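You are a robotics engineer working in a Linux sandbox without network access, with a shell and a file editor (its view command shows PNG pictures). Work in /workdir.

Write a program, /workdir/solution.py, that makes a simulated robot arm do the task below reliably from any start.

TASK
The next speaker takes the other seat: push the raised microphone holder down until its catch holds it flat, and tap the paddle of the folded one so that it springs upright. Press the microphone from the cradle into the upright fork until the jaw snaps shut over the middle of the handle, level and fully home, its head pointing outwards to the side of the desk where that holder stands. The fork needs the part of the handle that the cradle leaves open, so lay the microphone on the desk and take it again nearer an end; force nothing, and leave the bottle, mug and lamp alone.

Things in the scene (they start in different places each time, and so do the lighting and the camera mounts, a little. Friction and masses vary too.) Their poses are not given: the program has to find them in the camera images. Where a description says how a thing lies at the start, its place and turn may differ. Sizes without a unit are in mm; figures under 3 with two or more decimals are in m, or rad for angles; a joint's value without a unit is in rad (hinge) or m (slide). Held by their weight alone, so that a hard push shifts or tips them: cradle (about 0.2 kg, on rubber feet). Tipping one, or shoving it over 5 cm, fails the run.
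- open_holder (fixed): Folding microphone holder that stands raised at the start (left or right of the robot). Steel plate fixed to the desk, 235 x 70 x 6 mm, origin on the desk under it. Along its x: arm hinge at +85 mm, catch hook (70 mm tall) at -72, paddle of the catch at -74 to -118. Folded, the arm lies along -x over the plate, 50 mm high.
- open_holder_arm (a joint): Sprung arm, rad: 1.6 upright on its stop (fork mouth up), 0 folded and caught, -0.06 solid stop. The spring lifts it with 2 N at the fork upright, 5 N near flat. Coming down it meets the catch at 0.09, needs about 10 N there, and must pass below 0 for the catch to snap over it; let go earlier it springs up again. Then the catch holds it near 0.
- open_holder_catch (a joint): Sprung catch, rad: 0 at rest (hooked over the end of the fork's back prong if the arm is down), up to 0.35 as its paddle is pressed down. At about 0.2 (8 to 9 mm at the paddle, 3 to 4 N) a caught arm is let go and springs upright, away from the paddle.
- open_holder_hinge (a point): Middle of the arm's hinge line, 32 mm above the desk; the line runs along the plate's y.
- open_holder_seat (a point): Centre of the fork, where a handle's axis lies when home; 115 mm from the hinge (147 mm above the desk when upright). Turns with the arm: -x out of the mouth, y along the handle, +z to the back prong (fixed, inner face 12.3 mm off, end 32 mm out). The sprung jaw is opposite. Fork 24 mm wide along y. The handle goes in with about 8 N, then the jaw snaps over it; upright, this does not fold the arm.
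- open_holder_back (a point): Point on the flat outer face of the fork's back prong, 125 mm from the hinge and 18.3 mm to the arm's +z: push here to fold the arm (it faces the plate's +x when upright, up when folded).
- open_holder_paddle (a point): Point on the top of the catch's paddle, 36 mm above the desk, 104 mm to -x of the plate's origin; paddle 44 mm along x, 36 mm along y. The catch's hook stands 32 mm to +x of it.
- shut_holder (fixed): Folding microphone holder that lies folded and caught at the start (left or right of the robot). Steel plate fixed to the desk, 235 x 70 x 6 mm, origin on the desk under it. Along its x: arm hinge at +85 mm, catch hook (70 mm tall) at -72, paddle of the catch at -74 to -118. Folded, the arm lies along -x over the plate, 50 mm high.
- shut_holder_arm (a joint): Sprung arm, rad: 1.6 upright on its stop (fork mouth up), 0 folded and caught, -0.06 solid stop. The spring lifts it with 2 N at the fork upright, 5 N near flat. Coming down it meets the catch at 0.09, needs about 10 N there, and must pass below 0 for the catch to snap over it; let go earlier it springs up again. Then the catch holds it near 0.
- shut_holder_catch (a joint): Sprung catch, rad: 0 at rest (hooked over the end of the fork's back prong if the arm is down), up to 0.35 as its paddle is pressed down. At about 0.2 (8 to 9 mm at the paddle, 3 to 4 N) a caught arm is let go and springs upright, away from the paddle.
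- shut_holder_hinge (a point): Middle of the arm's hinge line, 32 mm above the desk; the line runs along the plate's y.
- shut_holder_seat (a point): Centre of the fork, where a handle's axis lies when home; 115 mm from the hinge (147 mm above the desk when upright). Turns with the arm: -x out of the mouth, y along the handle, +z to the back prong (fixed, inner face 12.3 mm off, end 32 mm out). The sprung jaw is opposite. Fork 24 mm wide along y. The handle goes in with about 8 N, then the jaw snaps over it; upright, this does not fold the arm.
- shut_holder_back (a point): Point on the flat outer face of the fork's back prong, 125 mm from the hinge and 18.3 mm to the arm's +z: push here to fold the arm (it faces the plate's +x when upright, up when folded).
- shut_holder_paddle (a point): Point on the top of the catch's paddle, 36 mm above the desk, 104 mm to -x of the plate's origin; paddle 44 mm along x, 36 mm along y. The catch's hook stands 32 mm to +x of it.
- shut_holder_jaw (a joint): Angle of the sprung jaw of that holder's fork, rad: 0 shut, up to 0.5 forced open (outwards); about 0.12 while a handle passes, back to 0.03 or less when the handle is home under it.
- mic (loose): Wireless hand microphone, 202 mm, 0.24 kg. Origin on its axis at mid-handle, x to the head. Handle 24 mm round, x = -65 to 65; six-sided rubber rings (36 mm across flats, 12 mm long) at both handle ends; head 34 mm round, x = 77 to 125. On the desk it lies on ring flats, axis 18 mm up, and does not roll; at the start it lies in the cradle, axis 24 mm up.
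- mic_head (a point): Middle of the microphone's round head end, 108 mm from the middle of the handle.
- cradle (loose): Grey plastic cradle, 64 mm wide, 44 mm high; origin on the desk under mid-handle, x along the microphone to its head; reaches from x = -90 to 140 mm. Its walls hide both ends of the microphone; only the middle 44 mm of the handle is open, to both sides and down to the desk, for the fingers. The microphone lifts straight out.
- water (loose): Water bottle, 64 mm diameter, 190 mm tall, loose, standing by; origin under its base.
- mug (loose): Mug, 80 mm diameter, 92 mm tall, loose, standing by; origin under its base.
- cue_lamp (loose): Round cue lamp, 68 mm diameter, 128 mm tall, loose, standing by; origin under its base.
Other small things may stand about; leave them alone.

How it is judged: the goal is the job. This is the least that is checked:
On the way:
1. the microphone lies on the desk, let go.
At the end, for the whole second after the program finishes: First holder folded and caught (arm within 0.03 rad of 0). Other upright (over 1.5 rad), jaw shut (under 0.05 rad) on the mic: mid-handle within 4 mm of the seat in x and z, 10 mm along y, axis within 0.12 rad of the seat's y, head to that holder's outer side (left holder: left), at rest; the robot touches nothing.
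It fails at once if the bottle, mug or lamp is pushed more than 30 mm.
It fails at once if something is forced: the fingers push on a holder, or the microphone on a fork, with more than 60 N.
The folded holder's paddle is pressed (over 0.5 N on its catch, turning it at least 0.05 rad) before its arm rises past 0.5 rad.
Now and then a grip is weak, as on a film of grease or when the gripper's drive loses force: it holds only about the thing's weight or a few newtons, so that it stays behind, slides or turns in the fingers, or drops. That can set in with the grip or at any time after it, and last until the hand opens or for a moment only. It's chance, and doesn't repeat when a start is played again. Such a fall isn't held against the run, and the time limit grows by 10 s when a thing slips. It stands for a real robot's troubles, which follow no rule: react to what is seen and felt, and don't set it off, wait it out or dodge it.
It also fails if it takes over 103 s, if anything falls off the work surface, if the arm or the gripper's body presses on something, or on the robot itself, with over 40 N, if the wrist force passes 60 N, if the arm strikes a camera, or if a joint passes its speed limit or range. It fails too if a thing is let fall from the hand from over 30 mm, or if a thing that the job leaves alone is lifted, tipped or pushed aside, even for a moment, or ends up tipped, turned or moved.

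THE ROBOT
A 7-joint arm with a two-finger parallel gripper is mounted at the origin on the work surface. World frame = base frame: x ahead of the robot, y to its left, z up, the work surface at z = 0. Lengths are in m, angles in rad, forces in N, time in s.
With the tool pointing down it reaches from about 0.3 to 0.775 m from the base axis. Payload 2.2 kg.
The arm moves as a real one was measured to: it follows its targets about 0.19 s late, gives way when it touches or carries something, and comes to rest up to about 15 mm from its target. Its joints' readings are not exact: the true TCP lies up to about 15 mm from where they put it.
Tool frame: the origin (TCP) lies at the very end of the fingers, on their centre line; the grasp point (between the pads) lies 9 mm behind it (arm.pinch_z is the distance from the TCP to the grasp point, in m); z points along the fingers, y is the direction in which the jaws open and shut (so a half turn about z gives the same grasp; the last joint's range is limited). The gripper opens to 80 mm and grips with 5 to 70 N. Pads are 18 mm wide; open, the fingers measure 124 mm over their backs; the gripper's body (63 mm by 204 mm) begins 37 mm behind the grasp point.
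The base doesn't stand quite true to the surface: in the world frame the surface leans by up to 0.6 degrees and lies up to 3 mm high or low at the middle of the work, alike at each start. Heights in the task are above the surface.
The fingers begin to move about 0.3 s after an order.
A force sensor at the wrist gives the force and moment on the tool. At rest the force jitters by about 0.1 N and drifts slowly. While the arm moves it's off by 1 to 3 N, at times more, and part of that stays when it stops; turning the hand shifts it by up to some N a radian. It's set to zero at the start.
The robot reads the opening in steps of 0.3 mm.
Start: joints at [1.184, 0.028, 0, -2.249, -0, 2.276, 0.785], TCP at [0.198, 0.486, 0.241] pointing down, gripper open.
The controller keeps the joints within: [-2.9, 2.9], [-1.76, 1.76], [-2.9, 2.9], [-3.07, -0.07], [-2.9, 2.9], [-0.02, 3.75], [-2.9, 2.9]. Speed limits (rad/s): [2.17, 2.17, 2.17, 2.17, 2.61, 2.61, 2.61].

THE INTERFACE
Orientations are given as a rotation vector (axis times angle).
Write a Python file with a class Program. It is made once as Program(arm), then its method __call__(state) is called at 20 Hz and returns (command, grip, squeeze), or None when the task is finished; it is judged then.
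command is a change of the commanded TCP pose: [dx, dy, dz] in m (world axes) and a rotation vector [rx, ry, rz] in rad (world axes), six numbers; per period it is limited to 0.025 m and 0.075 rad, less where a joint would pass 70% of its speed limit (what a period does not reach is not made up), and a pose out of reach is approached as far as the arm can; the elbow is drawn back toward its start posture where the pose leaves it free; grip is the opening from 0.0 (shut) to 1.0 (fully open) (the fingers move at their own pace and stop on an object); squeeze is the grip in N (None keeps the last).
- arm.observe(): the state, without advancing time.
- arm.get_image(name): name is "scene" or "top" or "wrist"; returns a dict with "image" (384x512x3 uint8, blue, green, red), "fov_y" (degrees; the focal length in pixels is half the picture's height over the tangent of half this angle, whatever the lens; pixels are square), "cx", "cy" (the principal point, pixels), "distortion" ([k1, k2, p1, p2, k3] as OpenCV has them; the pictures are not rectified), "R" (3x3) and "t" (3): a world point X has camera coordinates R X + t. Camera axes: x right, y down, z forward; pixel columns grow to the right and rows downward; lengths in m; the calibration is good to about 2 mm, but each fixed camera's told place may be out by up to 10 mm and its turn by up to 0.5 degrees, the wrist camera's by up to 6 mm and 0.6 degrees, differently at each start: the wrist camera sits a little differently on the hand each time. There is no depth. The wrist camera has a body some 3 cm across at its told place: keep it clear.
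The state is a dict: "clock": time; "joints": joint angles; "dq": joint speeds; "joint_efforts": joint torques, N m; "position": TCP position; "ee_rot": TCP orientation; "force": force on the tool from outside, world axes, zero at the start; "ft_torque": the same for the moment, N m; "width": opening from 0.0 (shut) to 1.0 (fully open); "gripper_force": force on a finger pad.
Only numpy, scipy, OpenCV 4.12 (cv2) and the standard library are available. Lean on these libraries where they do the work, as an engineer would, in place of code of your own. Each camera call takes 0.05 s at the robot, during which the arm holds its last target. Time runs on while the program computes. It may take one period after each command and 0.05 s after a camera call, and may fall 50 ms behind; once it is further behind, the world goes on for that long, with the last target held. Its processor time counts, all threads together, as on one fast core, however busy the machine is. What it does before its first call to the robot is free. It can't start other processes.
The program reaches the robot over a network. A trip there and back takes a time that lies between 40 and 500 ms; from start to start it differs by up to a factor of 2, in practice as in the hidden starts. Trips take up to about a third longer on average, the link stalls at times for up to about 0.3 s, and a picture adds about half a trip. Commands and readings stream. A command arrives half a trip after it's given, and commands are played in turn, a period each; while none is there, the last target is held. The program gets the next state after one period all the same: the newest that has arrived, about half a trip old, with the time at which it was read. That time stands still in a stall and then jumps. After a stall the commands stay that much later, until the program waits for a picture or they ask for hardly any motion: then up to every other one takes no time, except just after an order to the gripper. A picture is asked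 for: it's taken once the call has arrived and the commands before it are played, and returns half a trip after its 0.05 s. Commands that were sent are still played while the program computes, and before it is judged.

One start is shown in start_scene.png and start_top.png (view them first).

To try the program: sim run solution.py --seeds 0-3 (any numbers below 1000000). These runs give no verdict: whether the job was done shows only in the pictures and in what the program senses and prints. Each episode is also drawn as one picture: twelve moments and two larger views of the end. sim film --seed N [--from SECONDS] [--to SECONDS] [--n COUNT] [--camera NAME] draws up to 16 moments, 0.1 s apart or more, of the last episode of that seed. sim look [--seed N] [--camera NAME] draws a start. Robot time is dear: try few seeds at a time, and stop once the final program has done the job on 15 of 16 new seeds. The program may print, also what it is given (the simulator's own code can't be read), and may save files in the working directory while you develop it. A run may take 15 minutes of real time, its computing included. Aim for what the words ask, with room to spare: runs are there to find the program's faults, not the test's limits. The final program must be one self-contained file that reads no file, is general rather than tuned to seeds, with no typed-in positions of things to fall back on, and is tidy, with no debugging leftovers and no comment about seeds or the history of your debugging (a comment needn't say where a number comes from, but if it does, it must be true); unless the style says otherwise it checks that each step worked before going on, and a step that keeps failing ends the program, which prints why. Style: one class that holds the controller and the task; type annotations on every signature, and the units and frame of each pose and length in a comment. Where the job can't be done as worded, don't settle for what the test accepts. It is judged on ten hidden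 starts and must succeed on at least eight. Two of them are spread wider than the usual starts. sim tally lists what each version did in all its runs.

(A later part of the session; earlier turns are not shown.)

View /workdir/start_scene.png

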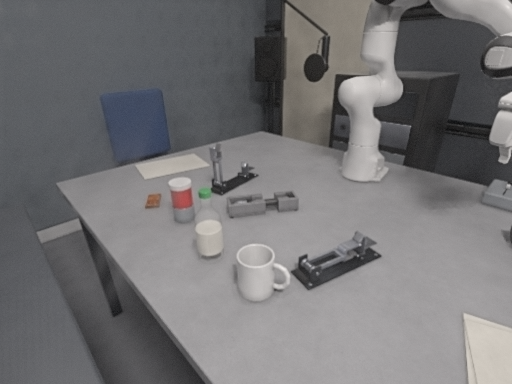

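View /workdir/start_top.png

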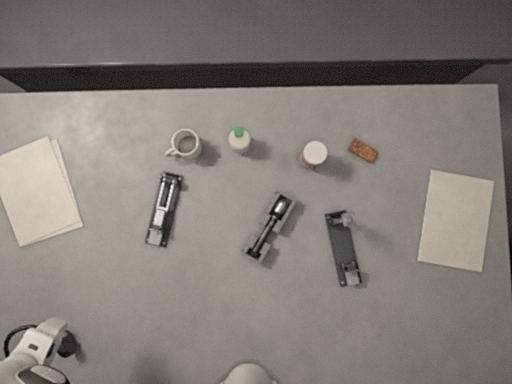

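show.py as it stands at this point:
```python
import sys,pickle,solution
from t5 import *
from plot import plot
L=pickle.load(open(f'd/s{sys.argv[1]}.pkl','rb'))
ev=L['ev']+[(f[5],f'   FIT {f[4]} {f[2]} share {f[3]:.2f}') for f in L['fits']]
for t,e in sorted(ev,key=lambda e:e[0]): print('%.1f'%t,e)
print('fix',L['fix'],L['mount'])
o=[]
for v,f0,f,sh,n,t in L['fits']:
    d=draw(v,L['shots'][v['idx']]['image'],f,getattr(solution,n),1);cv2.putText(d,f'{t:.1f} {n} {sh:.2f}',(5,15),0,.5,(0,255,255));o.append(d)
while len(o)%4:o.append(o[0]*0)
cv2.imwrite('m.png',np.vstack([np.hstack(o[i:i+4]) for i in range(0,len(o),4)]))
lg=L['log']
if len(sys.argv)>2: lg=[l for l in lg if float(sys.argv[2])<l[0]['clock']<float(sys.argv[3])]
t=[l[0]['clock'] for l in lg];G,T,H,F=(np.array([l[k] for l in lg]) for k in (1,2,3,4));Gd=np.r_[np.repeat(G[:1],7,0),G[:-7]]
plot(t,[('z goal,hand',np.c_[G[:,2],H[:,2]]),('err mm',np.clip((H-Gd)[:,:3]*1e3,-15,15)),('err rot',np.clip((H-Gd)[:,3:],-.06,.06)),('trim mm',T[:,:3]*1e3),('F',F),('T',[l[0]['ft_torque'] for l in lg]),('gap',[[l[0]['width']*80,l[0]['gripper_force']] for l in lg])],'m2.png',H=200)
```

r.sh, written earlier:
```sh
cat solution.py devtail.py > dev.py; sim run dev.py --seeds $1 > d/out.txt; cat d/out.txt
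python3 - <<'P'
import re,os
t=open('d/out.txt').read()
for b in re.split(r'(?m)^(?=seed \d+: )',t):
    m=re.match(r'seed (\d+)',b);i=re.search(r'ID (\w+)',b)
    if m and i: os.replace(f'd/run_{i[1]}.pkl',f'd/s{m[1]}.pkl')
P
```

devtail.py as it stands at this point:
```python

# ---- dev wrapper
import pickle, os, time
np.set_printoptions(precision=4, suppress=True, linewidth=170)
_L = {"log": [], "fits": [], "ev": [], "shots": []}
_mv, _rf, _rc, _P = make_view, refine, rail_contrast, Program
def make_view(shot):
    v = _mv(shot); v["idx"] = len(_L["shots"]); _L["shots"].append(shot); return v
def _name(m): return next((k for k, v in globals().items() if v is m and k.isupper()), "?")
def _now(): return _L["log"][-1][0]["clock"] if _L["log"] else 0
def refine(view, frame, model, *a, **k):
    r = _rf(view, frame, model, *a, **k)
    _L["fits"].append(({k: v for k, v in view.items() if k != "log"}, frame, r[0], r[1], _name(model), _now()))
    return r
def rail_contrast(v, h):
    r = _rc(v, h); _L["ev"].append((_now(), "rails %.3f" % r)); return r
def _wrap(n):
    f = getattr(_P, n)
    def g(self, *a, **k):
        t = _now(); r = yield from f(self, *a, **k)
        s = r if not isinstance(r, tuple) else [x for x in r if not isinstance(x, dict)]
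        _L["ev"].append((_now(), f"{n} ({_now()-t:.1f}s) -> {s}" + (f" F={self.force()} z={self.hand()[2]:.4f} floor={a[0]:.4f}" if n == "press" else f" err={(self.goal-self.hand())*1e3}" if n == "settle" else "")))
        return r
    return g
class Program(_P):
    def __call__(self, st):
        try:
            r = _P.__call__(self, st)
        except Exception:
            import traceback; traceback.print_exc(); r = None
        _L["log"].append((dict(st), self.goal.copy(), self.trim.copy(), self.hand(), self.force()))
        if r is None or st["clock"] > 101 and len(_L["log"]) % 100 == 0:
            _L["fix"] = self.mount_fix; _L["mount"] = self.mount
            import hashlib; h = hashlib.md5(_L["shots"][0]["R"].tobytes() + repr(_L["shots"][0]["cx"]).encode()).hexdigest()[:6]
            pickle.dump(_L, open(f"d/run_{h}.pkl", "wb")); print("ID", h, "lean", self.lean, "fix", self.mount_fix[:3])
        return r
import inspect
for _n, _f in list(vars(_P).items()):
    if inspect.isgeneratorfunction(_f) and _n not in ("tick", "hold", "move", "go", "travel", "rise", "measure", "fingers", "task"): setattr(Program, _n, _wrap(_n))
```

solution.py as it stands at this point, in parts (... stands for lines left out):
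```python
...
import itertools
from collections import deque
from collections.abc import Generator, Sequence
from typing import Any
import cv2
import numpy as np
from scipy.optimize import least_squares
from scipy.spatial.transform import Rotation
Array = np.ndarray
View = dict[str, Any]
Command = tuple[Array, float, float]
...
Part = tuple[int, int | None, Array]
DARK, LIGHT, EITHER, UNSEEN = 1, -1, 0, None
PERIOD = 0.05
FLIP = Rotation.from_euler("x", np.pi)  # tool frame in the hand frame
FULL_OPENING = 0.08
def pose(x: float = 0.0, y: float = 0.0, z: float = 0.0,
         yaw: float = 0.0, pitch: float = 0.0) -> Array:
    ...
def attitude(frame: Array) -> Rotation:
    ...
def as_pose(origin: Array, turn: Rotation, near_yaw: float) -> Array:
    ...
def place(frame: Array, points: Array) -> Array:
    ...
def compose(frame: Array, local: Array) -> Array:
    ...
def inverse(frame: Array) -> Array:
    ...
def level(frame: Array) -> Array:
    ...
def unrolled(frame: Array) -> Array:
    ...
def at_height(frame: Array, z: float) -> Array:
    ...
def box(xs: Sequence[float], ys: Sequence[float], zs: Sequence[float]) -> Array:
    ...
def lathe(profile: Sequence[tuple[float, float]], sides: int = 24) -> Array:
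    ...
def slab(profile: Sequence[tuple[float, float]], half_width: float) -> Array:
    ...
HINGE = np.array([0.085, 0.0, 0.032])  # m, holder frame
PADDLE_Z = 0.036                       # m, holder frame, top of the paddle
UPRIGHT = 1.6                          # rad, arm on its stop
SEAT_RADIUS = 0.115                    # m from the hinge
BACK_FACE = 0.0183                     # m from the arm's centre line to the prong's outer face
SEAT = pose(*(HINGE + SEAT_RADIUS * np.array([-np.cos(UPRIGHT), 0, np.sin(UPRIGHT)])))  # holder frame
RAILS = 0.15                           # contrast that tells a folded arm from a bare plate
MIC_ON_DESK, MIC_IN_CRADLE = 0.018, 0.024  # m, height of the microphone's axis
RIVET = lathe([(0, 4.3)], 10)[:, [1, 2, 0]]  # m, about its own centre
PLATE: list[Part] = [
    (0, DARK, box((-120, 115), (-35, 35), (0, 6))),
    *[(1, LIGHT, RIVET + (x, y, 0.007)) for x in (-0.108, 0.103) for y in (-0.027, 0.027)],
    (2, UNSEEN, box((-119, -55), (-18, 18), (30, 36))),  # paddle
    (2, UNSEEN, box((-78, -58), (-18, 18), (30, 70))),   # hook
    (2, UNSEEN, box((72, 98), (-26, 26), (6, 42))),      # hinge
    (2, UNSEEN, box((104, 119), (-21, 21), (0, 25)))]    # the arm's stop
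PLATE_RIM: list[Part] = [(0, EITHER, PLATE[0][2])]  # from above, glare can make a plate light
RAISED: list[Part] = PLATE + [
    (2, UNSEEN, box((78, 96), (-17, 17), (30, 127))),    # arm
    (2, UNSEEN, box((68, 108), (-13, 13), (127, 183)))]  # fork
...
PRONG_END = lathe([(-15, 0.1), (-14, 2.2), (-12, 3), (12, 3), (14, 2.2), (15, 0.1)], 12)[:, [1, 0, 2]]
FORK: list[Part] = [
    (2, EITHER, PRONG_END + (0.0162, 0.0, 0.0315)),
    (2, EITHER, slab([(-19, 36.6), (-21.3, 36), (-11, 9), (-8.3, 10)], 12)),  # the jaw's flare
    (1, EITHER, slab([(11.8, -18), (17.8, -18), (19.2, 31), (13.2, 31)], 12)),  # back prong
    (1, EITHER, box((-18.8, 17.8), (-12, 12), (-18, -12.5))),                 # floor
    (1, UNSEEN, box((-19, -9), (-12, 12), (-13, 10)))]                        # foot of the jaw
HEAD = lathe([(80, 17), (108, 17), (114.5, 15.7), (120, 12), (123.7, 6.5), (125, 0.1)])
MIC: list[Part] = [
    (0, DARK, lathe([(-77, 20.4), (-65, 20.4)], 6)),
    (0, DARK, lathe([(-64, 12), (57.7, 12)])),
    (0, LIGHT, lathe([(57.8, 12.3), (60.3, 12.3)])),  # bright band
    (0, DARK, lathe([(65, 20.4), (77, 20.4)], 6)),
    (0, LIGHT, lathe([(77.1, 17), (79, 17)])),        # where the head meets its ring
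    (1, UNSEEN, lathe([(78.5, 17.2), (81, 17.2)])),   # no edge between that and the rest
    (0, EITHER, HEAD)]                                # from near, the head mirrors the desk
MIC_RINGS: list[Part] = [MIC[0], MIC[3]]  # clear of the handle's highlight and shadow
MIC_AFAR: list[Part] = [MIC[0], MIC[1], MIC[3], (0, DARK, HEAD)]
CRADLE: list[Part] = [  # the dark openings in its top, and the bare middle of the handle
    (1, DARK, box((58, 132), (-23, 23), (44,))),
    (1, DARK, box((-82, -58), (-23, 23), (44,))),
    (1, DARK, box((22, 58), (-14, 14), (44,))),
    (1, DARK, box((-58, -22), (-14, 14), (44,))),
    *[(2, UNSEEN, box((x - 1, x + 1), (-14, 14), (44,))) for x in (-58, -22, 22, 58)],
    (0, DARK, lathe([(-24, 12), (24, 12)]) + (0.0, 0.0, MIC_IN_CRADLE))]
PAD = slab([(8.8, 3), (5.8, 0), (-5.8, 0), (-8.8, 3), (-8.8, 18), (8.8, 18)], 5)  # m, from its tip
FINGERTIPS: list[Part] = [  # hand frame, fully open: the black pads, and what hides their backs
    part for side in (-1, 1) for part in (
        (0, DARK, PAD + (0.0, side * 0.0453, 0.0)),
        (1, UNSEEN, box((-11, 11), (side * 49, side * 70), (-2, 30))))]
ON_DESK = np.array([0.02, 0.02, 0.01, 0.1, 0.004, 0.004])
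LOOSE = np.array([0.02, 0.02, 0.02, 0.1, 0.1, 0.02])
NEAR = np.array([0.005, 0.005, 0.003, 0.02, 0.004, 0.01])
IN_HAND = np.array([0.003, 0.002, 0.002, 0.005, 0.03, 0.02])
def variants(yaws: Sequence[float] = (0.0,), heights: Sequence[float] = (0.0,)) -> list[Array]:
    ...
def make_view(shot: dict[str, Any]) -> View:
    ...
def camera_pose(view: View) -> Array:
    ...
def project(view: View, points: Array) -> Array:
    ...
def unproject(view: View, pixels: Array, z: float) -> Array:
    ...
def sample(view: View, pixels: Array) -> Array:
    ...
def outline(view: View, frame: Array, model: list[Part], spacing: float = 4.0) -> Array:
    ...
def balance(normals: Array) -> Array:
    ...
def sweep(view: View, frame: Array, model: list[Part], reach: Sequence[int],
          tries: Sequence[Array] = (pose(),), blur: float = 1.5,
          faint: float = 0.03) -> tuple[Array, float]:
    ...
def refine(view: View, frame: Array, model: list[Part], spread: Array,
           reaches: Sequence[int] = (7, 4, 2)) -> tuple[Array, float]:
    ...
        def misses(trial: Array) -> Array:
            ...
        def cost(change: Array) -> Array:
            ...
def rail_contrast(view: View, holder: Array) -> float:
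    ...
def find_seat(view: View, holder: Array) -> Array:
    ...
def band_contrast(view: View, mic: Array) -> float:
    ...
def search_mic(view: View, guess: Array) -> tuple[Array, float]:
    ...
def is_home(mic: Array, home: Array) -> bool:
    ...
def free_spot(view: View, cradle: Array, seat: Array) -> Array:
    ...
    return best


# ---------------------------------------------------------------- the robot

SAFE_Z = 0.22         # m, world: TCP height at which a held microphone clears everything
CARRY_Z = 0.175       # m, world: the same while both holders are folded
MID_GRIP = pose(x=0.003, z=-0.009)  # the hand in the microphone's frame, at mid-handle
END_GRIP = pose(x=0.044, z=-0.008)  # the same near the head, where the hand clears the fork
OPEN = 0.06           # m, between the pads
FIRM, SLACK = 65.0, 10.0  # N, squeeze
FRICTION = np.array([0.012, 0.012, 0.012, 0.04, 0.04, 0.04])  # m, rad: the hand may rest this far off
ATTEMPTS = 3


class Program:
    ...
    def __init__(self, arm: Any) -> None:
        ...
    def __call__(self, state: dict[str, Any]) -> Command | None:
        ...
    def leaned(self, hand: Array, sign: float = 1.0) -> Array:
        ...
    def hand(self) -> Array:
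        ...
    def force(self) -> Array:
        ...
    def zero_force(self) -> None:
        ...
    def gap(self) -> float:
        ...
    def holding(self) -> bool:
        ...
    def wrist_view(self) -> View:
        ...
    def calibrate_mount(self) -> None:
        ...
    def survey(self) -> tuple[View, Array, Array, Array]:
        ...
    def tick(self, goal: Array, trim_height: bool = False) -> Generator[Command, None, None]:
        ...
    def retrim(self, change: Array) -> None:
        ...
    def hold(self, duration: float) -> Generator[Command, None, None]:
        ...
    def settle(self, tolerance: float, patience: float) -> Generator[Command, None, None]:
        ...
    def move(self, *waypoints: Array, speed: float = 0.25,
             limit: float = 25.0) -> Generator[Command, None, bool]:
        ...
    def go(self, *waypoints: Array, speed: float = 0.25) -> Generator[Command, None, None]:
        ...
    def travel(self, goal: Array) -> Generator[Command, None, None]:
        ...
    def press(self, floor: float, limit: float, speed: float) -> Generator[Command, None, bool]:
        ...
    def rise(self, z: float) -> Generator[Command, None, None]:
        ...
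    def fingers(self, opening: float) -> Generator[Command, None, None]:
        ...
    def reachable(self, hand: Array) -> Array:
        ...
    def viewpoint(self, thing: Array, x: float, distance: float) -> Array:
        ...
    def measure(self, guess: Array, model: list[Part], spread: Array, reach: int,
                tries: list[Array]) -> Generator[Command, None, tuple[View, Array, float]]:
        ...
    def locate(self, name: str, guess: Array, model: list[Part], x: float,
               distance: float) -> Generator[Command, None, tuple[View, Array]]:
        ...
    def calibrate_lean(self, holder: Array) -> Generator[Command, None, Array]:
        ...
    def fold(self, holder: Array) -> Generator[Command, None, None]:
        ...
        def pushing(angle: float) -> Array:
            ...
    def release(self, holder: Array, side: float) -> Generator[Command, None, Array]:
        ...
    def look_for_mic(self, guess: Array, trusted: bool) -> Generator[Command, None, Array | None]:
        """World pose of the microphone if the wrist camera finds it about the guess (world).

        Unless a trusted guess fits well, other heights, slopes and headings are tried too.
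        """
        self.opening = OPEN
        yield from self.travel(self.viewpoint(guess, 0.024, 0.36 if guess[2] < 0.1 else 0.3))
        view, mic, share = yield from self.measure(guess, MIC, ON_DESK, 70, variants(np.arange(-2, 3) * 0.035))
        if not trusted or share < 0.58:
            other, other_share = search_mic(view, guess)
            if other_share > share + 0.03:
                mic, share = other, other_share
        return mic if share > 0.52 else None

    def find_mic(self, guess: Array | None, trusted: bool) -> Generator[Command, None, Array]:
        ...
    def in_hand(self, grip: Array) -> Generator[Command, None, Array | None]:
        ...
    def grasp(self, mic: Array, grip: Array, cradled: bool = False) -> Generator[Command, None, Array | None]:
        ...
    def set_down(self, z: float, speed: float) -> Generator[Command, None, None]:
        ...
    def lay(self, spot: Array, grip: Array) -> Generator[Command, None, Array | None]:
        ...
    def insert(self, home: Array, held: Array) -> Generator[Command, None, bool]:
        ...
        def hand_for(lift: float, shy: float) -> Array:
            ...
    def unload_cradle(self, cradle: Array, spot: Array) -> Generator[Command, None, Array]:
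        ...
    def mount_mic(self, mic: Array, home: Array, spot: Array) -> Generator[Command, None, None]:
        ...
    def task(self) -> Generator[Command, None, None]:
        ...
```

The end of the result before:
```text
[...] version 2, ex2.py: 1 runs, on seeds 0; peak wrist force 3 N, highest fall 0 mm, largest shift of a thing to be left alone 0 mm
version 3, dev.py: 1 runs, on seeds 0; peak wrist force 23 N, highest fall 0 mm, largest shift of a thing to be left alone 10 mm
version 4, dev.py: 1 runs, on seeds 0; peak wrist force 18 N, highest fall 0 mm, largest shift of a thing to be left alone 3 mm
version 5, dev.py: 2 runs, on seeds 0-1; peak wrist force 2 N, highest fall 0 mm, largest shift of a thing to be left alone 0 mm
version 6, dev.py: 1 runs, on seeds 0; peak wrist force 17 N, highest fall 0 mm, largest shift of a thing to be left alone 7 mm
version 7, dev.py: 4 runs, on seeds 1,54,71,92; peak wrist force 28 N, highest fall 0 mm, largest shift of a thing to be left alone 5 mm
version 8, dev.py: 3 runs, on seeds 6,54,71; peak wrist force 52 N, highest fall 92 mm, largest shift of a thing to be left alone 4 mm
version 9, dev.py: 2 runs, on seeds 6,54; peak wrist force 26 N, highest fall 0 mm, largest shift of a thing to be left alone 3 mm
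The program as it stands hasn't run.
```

```bash
cd /workdir && sed -n 635,662p solution.py; sed -n 893,930p solution.py; cat t11.py; sim --help; ls d
```

```text
    def locate(self, name: str, guess: Array, model: list[Part], x: float,
               distance: float) -> Generator[Command, None, tuple[View, Array]]:
        """Look at a thing that stands on the desk: the view and the thing's world pose."""
        tries = variants((-0.05, -0.025, 0.0, 0.025, 0.05), (-0.005, 0.005))
        for attempt in range(ATTEMPTS):
            yield from self.travel(self.viewpoint(guess, x - 0.015 * attempt, distance + 0.015 * attempt))
            view, found, share = yield from self.measure(guess, model, ON_DESK, 55 + 15 * attempt, tries)
            if share > 0.5:
                return view, level(found)
        raise RuntimeError(f"the wrist camera does not find the {name}")

    def calibrate_lean(self, holder: Array) -> Generator[Command, None, Array]:
        """Find the hand's lean from how the raised holder seems to shift between two heights.

        Returns the holder's corrected world pose.
        """
        high, seen_high = yield from self.locate("raised holder", holder, RAISED, -0.02, 0.48)
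        low, seen_low = yield from self.locate("raised holder", seen_high, RAISED, -0.005, 0.35)
        bearing = np.arctan2(low["hand"][1], low["hand"][0])
        drift = Rotation.from_euler("z", -bearing).apply(seen_low[:3] - seen_high[:3])  # m, radial first
        lean = np.array([drift[1], -drift[0], 0.0]) / (high["hand"][2] - low["hand"][2])
        if np.linalg.norm(lean) > 0.12:
            raise RuntimeError("two looks at the raised holder disagree")
        self.lean = lean
        self.goal = self.leaned(self.goal)
        return level(compose(self.leaned(low["hand"]), compose(inverse(low["hand"]), seen_low)))

    # ------------------------------------------------------------ the holders
    def task(self) -> Generator[Command, None, None]:
        """The folded holder is raised only once the cradle is empty: its arm would be in the hand's way."""
        self.calibrate_mount()
        top, cradle, raised, folded = self.survey()
        side = np.sign(folded[1] - raised[1])
        spot = free_spot(top, cradle, compose(folded, SEAT + pose(yaw=side * np.pi / 2)))
        self.opening = 0.0
        raised = yield from self.calibrate_lean(raised)
        yield from self.fold(raised)
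        mic = yield from self.unload_cradle(cradle, spot)
        home = yield from self.release(folded, side)
        yield from self.mount_mic(mic, home, spot)
        print(f"Done at {self.state['clock']:.1f} s.")
from t5 import *
import solution,re
src=open('solution.py').read()
D=[]
for fn in ('slip54','s0','s1','s92','s71','s6','s54'):
    L=pickle.load(open(f'd/{fn}.pkl','rb'));seen=set()
    for v,f0,f,sh,n,t in L['fits']:
        if n=='MIC' and np.linalg.norm(v['eye']-f[:3])>.25 and f[2]<.03 and v['idx'] not in seen or (fn=='slip54' and n=='MIC' and round(t) in(82,121) and v['idx'] not in seen):
            seen.add(v['idx']);img=L['shots'][v['idx']];D.append((fn,t,dict(v,log=make_view(img)['log']),img['image'],f0))
import sys
ns=vars(solution);o=[]
for fn,t,v,img,f0 in D:
    r,sh=ns['search_mic'](v,f0+pose(.02,.01,0,.1));print(fn,round(t),r,round(sh,2),band_contrast(v,r),band_contrast(v,compose(r,pose(yaw=np.pi))));o.append(draw(v,img,r,MIC,1)[:320,90:410])
while len(o)%5:o.append(o[0]*0)
cv2.imwrite('m.png',np.vstack([np.hstack(o[i:i+5]) for i in range(0,len(o),5)]))
usage: sim [-h] {run,look,film,tally} ...

positional arguments:
  {run,look,film,tally}

options:
  -h, --help            show this help message and exit
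P.pkl
R.npy
a0.pkl
c0.pkl
c1.pkl
ex1.pkl
ex2.pkl
o6.txt
out.txt
prof
s0.pkl
s1.pkl
s54.pkl
s6.pkl
s71.pkl
s92.pkl
slip54.pkl
top
wr
```

```bash
cd /workdir && python3 - <<'P'
s=open('solution.py').read()
def rep(a,b):
    global s
    assert s.count(a)==1,(a,s.count(a))
    s=s.replace(a,b)
rep("if other_share > share + 0.03:","if other_share > min(share, 0.55):")
rep("MID_GRIP = pose(x=0.003, z=-0.009)","MID_GRIP = pose(x=0.003, z=-0.011)")
rep("END_GRIP = pose(x=0.044, z=-0.008)","END_GRIP = pose(x=0.044, z=-0.009)")
open('solution.py','w').write(s)
t=open('devtail.py').read()
t=t.replace('''        if r is None or st["clock"] > 101''','''        if r is None: _L["endtop"] = self.arm.get_image("top")
        if r is not None and FAULT: r = _fault(self, st, r)
        if r is None or st["clock"] > 101''')
t=t.replace('''class Program(_P):''','''FAULT = "@FAULT@"
_F = {"n": 0, "was": False, "t": None, "done": False}
def _fault(p, st, r):
    shut = p.opening == 0.0 and p.holding() and st["gripper_force"] > 3
    if shut and not _F["was"]: _F["n"] += 1; _F["was"] = True
    if p.opening > 0.03:
        _F["was"] = False
        if _F["t"] is not None: _F["done"] = True
    if _F["done"]: return r
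    z = st["position"][2]
    kind, when = FAULT.split(":")
    trig = {"mid": _F["n"] == 1 and z > 0.16, "end": _F["n"] == 2 and z > 0.1, "grip1": _F["n"] == 1, "grip2": _F["n"] == 2,
            "fork": _F["n"] == 2 and _F.get("hi") and z < 0.19}[when] and _F["was"]
    if _F["n"] == 2 and _F["was"] and z > 0.205: _F["hi"] = True
    if trig and _F["t"] is None: _F["t"] = st["clock"]; print("FAULT at", st["clock"])
    if _F["t"] is None: return r
    if kind == "weak": return r[0], r[1], 5.0
    if kind == "drop" and st["clock"] - _F["t"] < 0.6: return r[0], 0.027 / 0.08, r[2]
    return r
class Program(_P):''')
open('devtail.py','w').write(t)
r=open('r.sh').read()
r=r.replace("cat solution.py devtail.py > dev.py;",'cat solution.py devtail.py | sed "s/@FAULT@/$2/" > dev.py;')
open('r.sh','w').write(r)
P
bash r.sh 78,108
```

```text
seed 78: ran (27.37 s, 0.72 s of it while the program computed)
  peaks (forces smoothed over 0.04 s; joint_speed as a share of its limit): {'wrist_N': 26.32, 'joint_speed': 0.33}
  printed:
    Stopped at 25.6 s: the hand ran into something.
    ID 2ae6a5 lean [0.0378 0.0138 0.    ] fix [-0.0048 -0.0042 -0.0006]
seed 108: ran (61.46 s, 0.57 s of it while the program computed)
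  peaks (forces smoothed over 0.04 s; joint_speed as a share of its limit): {'wrist_N': 24.33, 'joint_speed': 0.66}
  printed:
    held [-0.0022 -0.0004  0.0163  0.0066 -0.0152  0.0121] 0.62 0.0174
    held [-0.0033  0.0002  0.0104  0.0079 -0.0192 -0.0197] 0.71 0.0118
    held [-0.0454 -0.0001  0.0069 -0.0006 -0.0148 -0.0067] 0.92 0.008
    held [-0.0456  0.0002  0.0079 -0.0028 -0.0011 -0.0036] 0.82 0.008
    held [-0.0454  0.0001  0.0077 -0.0013  0.003  -0.0027] 0.87 0.0075
    depth True [ 0.0025 -0.0006  0.0037  0.0011 -0.0022  0.0058]
    off [ 0.0023 -0.0003  0.0029 -0.0117  0.001   0.0001]
    Done at 59.6 s.
    ID 25078f lean [0.0434 0.0039 0.    ] fix [-0.0052  0.0005 -0.003 ]
seed 78 drawn, picture: /workdir/pics/film_18_78.png
seed 108 drawn, picture: /workdir/pics/film_18_108.png
2 run
```

```bash
cd /workdir && python3 show.py 78 14 26
```

View /workdir/pics/film_18_78.png

```text
0.0 rails 0.011
0.0 rails 0.354
0.0    FIT FINGERTIPS [ 0.2009  0.4802  0.2414  1.1859 -0.0018  0.0021] share 0.90
4.7 locate (4.7s) -> [array([ 0.504 , -0.3101,  0.0066,  0.4088,  0.    ,  0.    ])]
4.7    FIT RAISED [ 0.504  -0.3101  0.0066  0.4088  0.0003 -0.0002] share 0.96
6.1 locate (1.4s) -> [array([ 0.505 , -0.3054,  0.0044,  0.4177,  0.    ,  0.    ])]
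6.1 calibrate_lean (6.1s) -> [ 0.507  -0.2957  0.005   0.4173  0.      0.    ]
6.1    FIT RAISED [ 0.505  -0.3054  0.0044  0.4177  0.0003 -0.0002] share 0.91
13.3 press (2.2s) -> True F=[-4.5294  7.0517 16.6426] z=0.0473 floor=0.0424
15.5 rails 0.368
15.5 fold (9.4s) -> None
17.3 locate (1.8s) -> [array([ 0.4899, -0.0284, -0.029 ,  0.3744,  0.    ,  0.    ])]
17.3    FIT CRADLE [ 0.4899 -0.0284 -0.029   0.3744  0.0002 -0.0004] share 0.75
19.4    FIT MIC [ 0.4907 -0.0221 -0.0077  0.3629  0.      0.    ] share 0.52
22.5 settle (1.2s) -> None err=[  0.8742   1.4269 -20.5745  10.8358   1.7707   3.3271]
24.7 grasp (7.4s) -> None
fix [-0.0048 -0.0042 -0.0006  0.0032 -0.0001  0.0022] [ 0.0701  0.0119  0.0915 -1.5715 -0.0013  2.8062]
```

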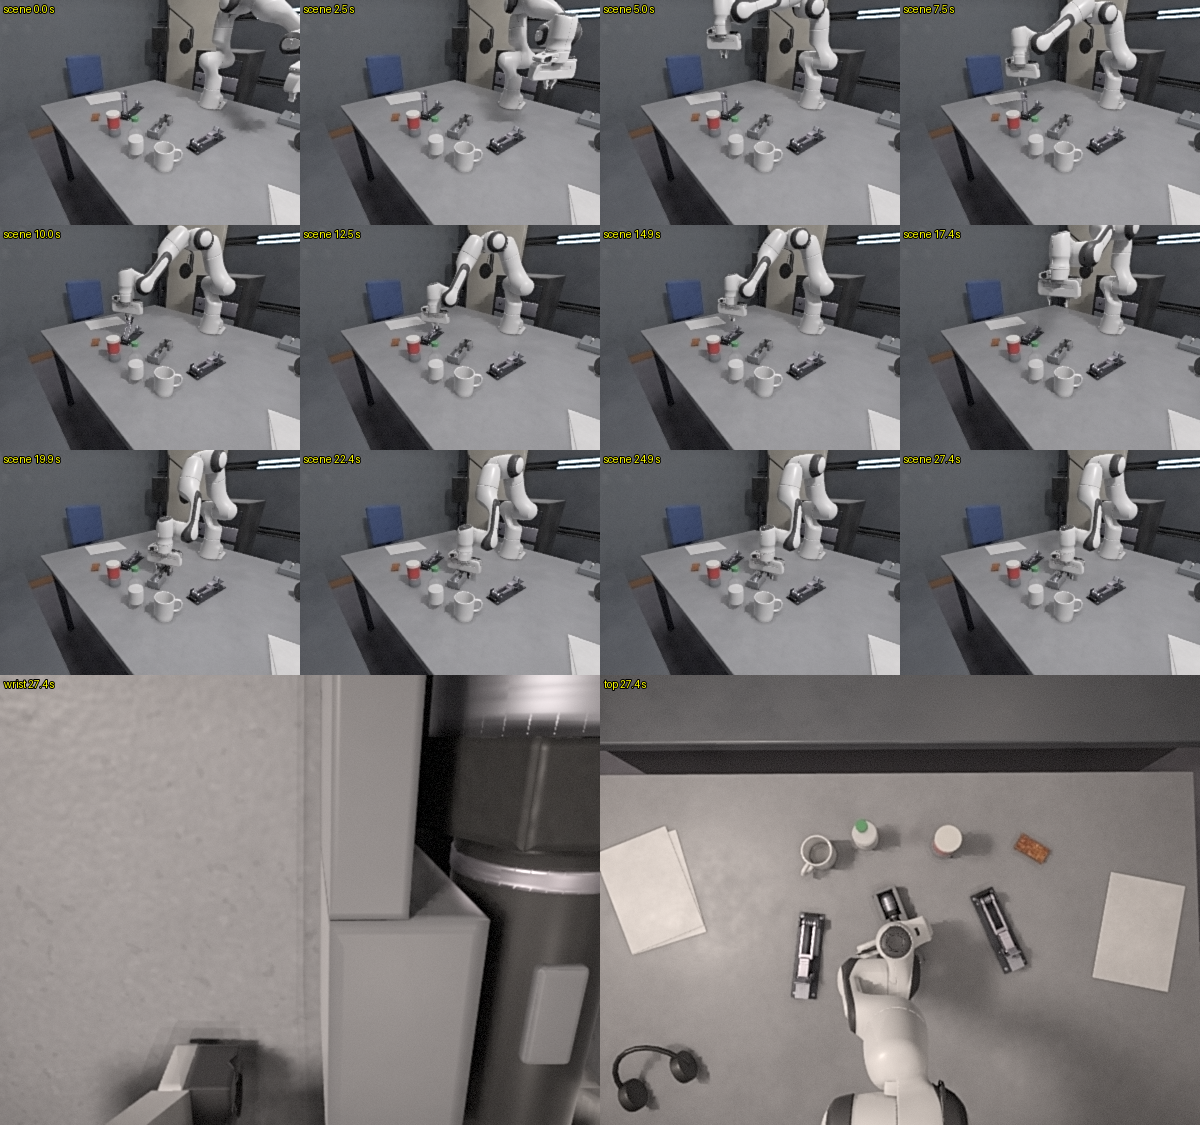

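```bash
cd /workdir && cat t5.py | head -30; cat > t12.py <<'P'
from t5 import *
import solution
o=[]
for s in (78,108,0,1,92,71,6,54):
    L=pickle.load(open(f'd/s{s}.pkl','rb'))
    print(s,[(n,round(f[2],4),round(f0[2],4),round(sh,2)) for v,f0,f,sh,n,t in L['fits'] if n in('RAISED','CRADLE','PLATE')])
    for v,f0,f,sh,n,t in L['fits']:
        if n=='CRADLE': o.append(draw(v,L['shots'][v['idx']]['image'],f,CRADLE,2)[:700,300:750]);break
cv2.imwrite('m.png',np.vstack([np.hstack(o[i:i+4]) for i in range(0,len(o),4)]))
P
python3 t12.py
```

View /workdir/m.png

```text
from solution import *
import pickle,time
np.set_printoptions(precision=4,suppress=True,linewidth=170)
def draw(view,img,p,model,k=1.5):
    d=cv2.resize((255*(img/255.)**.75).astype(np.uint8),None,fx=k,fy=k,interpolation=cv2.INTER_CUBIC)
    e=outline(view,p,model)
    for q,s in zip(project(view,place(p,e[:,:3])),e[:,5]):
        cv2.circle(d,(int((q[0]+.5)*k),int((q[1]+.5)*k)),1,{1:(0,0,255),0:(0,255,0),-1:(255,80,0)}[int(s)],-1)
    return d
if __name__=='__main__':
    cv2.setNumThreads(1)
    ims,log=pickle.load(open('d/ex2.pkl','rb'))
    class A:
        def observe(s): return ims[2][2]
        def get_image(s,n): return s.im
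    a=A();P=Program(a);F=[]
    for s in range(60):
        a.im=dict(ims[2][1],image=cv2.imread(f'd/wr/{s}.png'))
        try:P.calibrate();F.append(P.mount_fix)
        except RuntimeError as e:print(s,e,P.mount_fix)
    F=np.array(F)*1e3;print(F.mean(0),F.std(0),np.linalg.norm(F[:,:3],axis=1).max())
    a.im=ims[2][1];t=time.time();P.calibrate();print(P.mount_fix,P.mount,time.time()-t);o=[draw(make_view(a.im),a.im['image'],compose(P.hand(),P.mount_fix),FINGERTIPS)]
    S=[im for n,im,_,_ in ims if n=='wrist'][1:]
    for i,m,g in [(0,RAISED,pose(.5,.3,0,-.36)),(2,RAISED,pose(.5,.3,0,-.36)),(3,RAISED,pose(.5,.3,0,-.36)),(6,RAISED,pose(.5,.3,0,-.36)),(9,PLATE,pose(.52,-.19,0,.12)),(7,CRADLE,pose(.61,-.05,0,-.39)),(8,CRADLE,pose(.6,-.055,0,-.39))]:
        a.im=S[i];t=time.time();v=P.wrist_view();f,sc=sweep(v,g,m,(55,55),(-.035,0,.035));f,sh=refine(v,f,m,ON_DESK);print(i,f,sc,sh,time.time()-t,rail_contrast(v,f));o.append(draw(v,a.im['image'],f,m))
        if i in(0,2,3):
            s=P.find_seat(v,f);print('  seat',compose(inverse(compose(f,SEAT)),s)*1e3,s)
            if i==3:o.append(draw(v,a.im['image'],s,FORK))
    cv2.imwrite('m.png',np.vstack([np.hstack(o[i:i+3]) for i in range(0,9,3)]))
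    R=np.load('d/R.npy');o=[]
78 [('RAISED', np.float64(0.0066), np.float64(-0.005), 0.96), ('RAISED', np.float64(0.0044), np.float64(0.0116), 0.91), ('CRADLE', np.float64(-0.029), np.float64(-0.005), 0.75)]
108 [('RAISED', np.float64(0.003), np.float64(0.005), 0.98), ('RAISED', np.float64(0.0028), np.float64(-0.002), 0.91), ('CRADLE', np.float64(0.0037), np.float64(0.005), 0.85), ('PLATE', np.float64(0.0039), np.float64(0.005), 0.95), ('RAISED', np.float64(0.003), np.float64(0.0039), 0.93)]
0 [('RAISED', np.float64(0.0036), np.float64(0.005), 0.95), ('RAISED', np.float64(0.0046), np.float64(0.0086), 0.83), ('CRADLE', np.float64(0.0035), np.float64(0.005), 0.83), ('PLATE', np.float64(0.0021), np.float64(0.005), 0.83), ('RAISED', np.float64(0.0018), np.float64(0.0021), 0.87)]
1 [('RAISED', np.float64(0.0048), np.float64(0.005), 0.88), ('RAISED', np.float64(0.0073), np.float64(0.0098), 0.87), ('CRADLE', np.float64(0.0026), np.float64(0.005), 0.87), ('PLATE', np.float64(-0.0079), np.float64(-0.005), 0.52), ('RAISED', np.float64(0.0021), np.float64(-0.0079), 0.8)]
92 [('RAISED', np.float64(0.0045), np.float64(0.005), 0.95), ('RAISED', np.float64(0.0037), np.float64(0.0095), 0.91), ('CRADLE', np.float64(0.0016), np.float64(0.005), 0.86), ('PLATE', np.float64(0.003), np.float64(-0.005), 0.82), ('RAISED', np.float64(0.0046), np.float64(0.003), 0.95)]
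71 [('RAISED', np.float64(0.0015), np.float64(0.005), 1.0), ('RAISED', np.float64(-0.0002), np.float64(-0.0035), 0.85), ('CRADLE', np.float64(0.0035), np.float64(0.005), 0.84), ('PLATE', np.float64(0.0011), np.float64(0.005), 0.88), ('RAISED', np.float64(0.0013), np.float64(0.0011), 0.91)]
6 [('RAISED', np.float64(0.0026), np.float64(0.005), 0.96), ('RAISED', np.float64(0.0028), np.float64(-0.0024), 0.97), ('CRADLE', np.float64(0.0016), np.float64(0.005), 0.83), ('PLATE', np.float64(0.004), np.float64(0.005), 0.97), ('RAISED', np.float64(0.0021), np.float64(0.004), 0.95)]
54 [('RAISED', np.float64(0.0052), np.float64(-0.005), 0.96), ('RAISED', np.float64(0.0043), np.float64(0.0102), 0.93), ('CRADLE', np.float64(0.0032), np.float64(0.005), 0.82), ('PLATE', np.float64(0.0037), np.float64(0.005), 0.94), ('RAISED', np.float64(0.0026), np.float64(0.0037), 0.84)]
```

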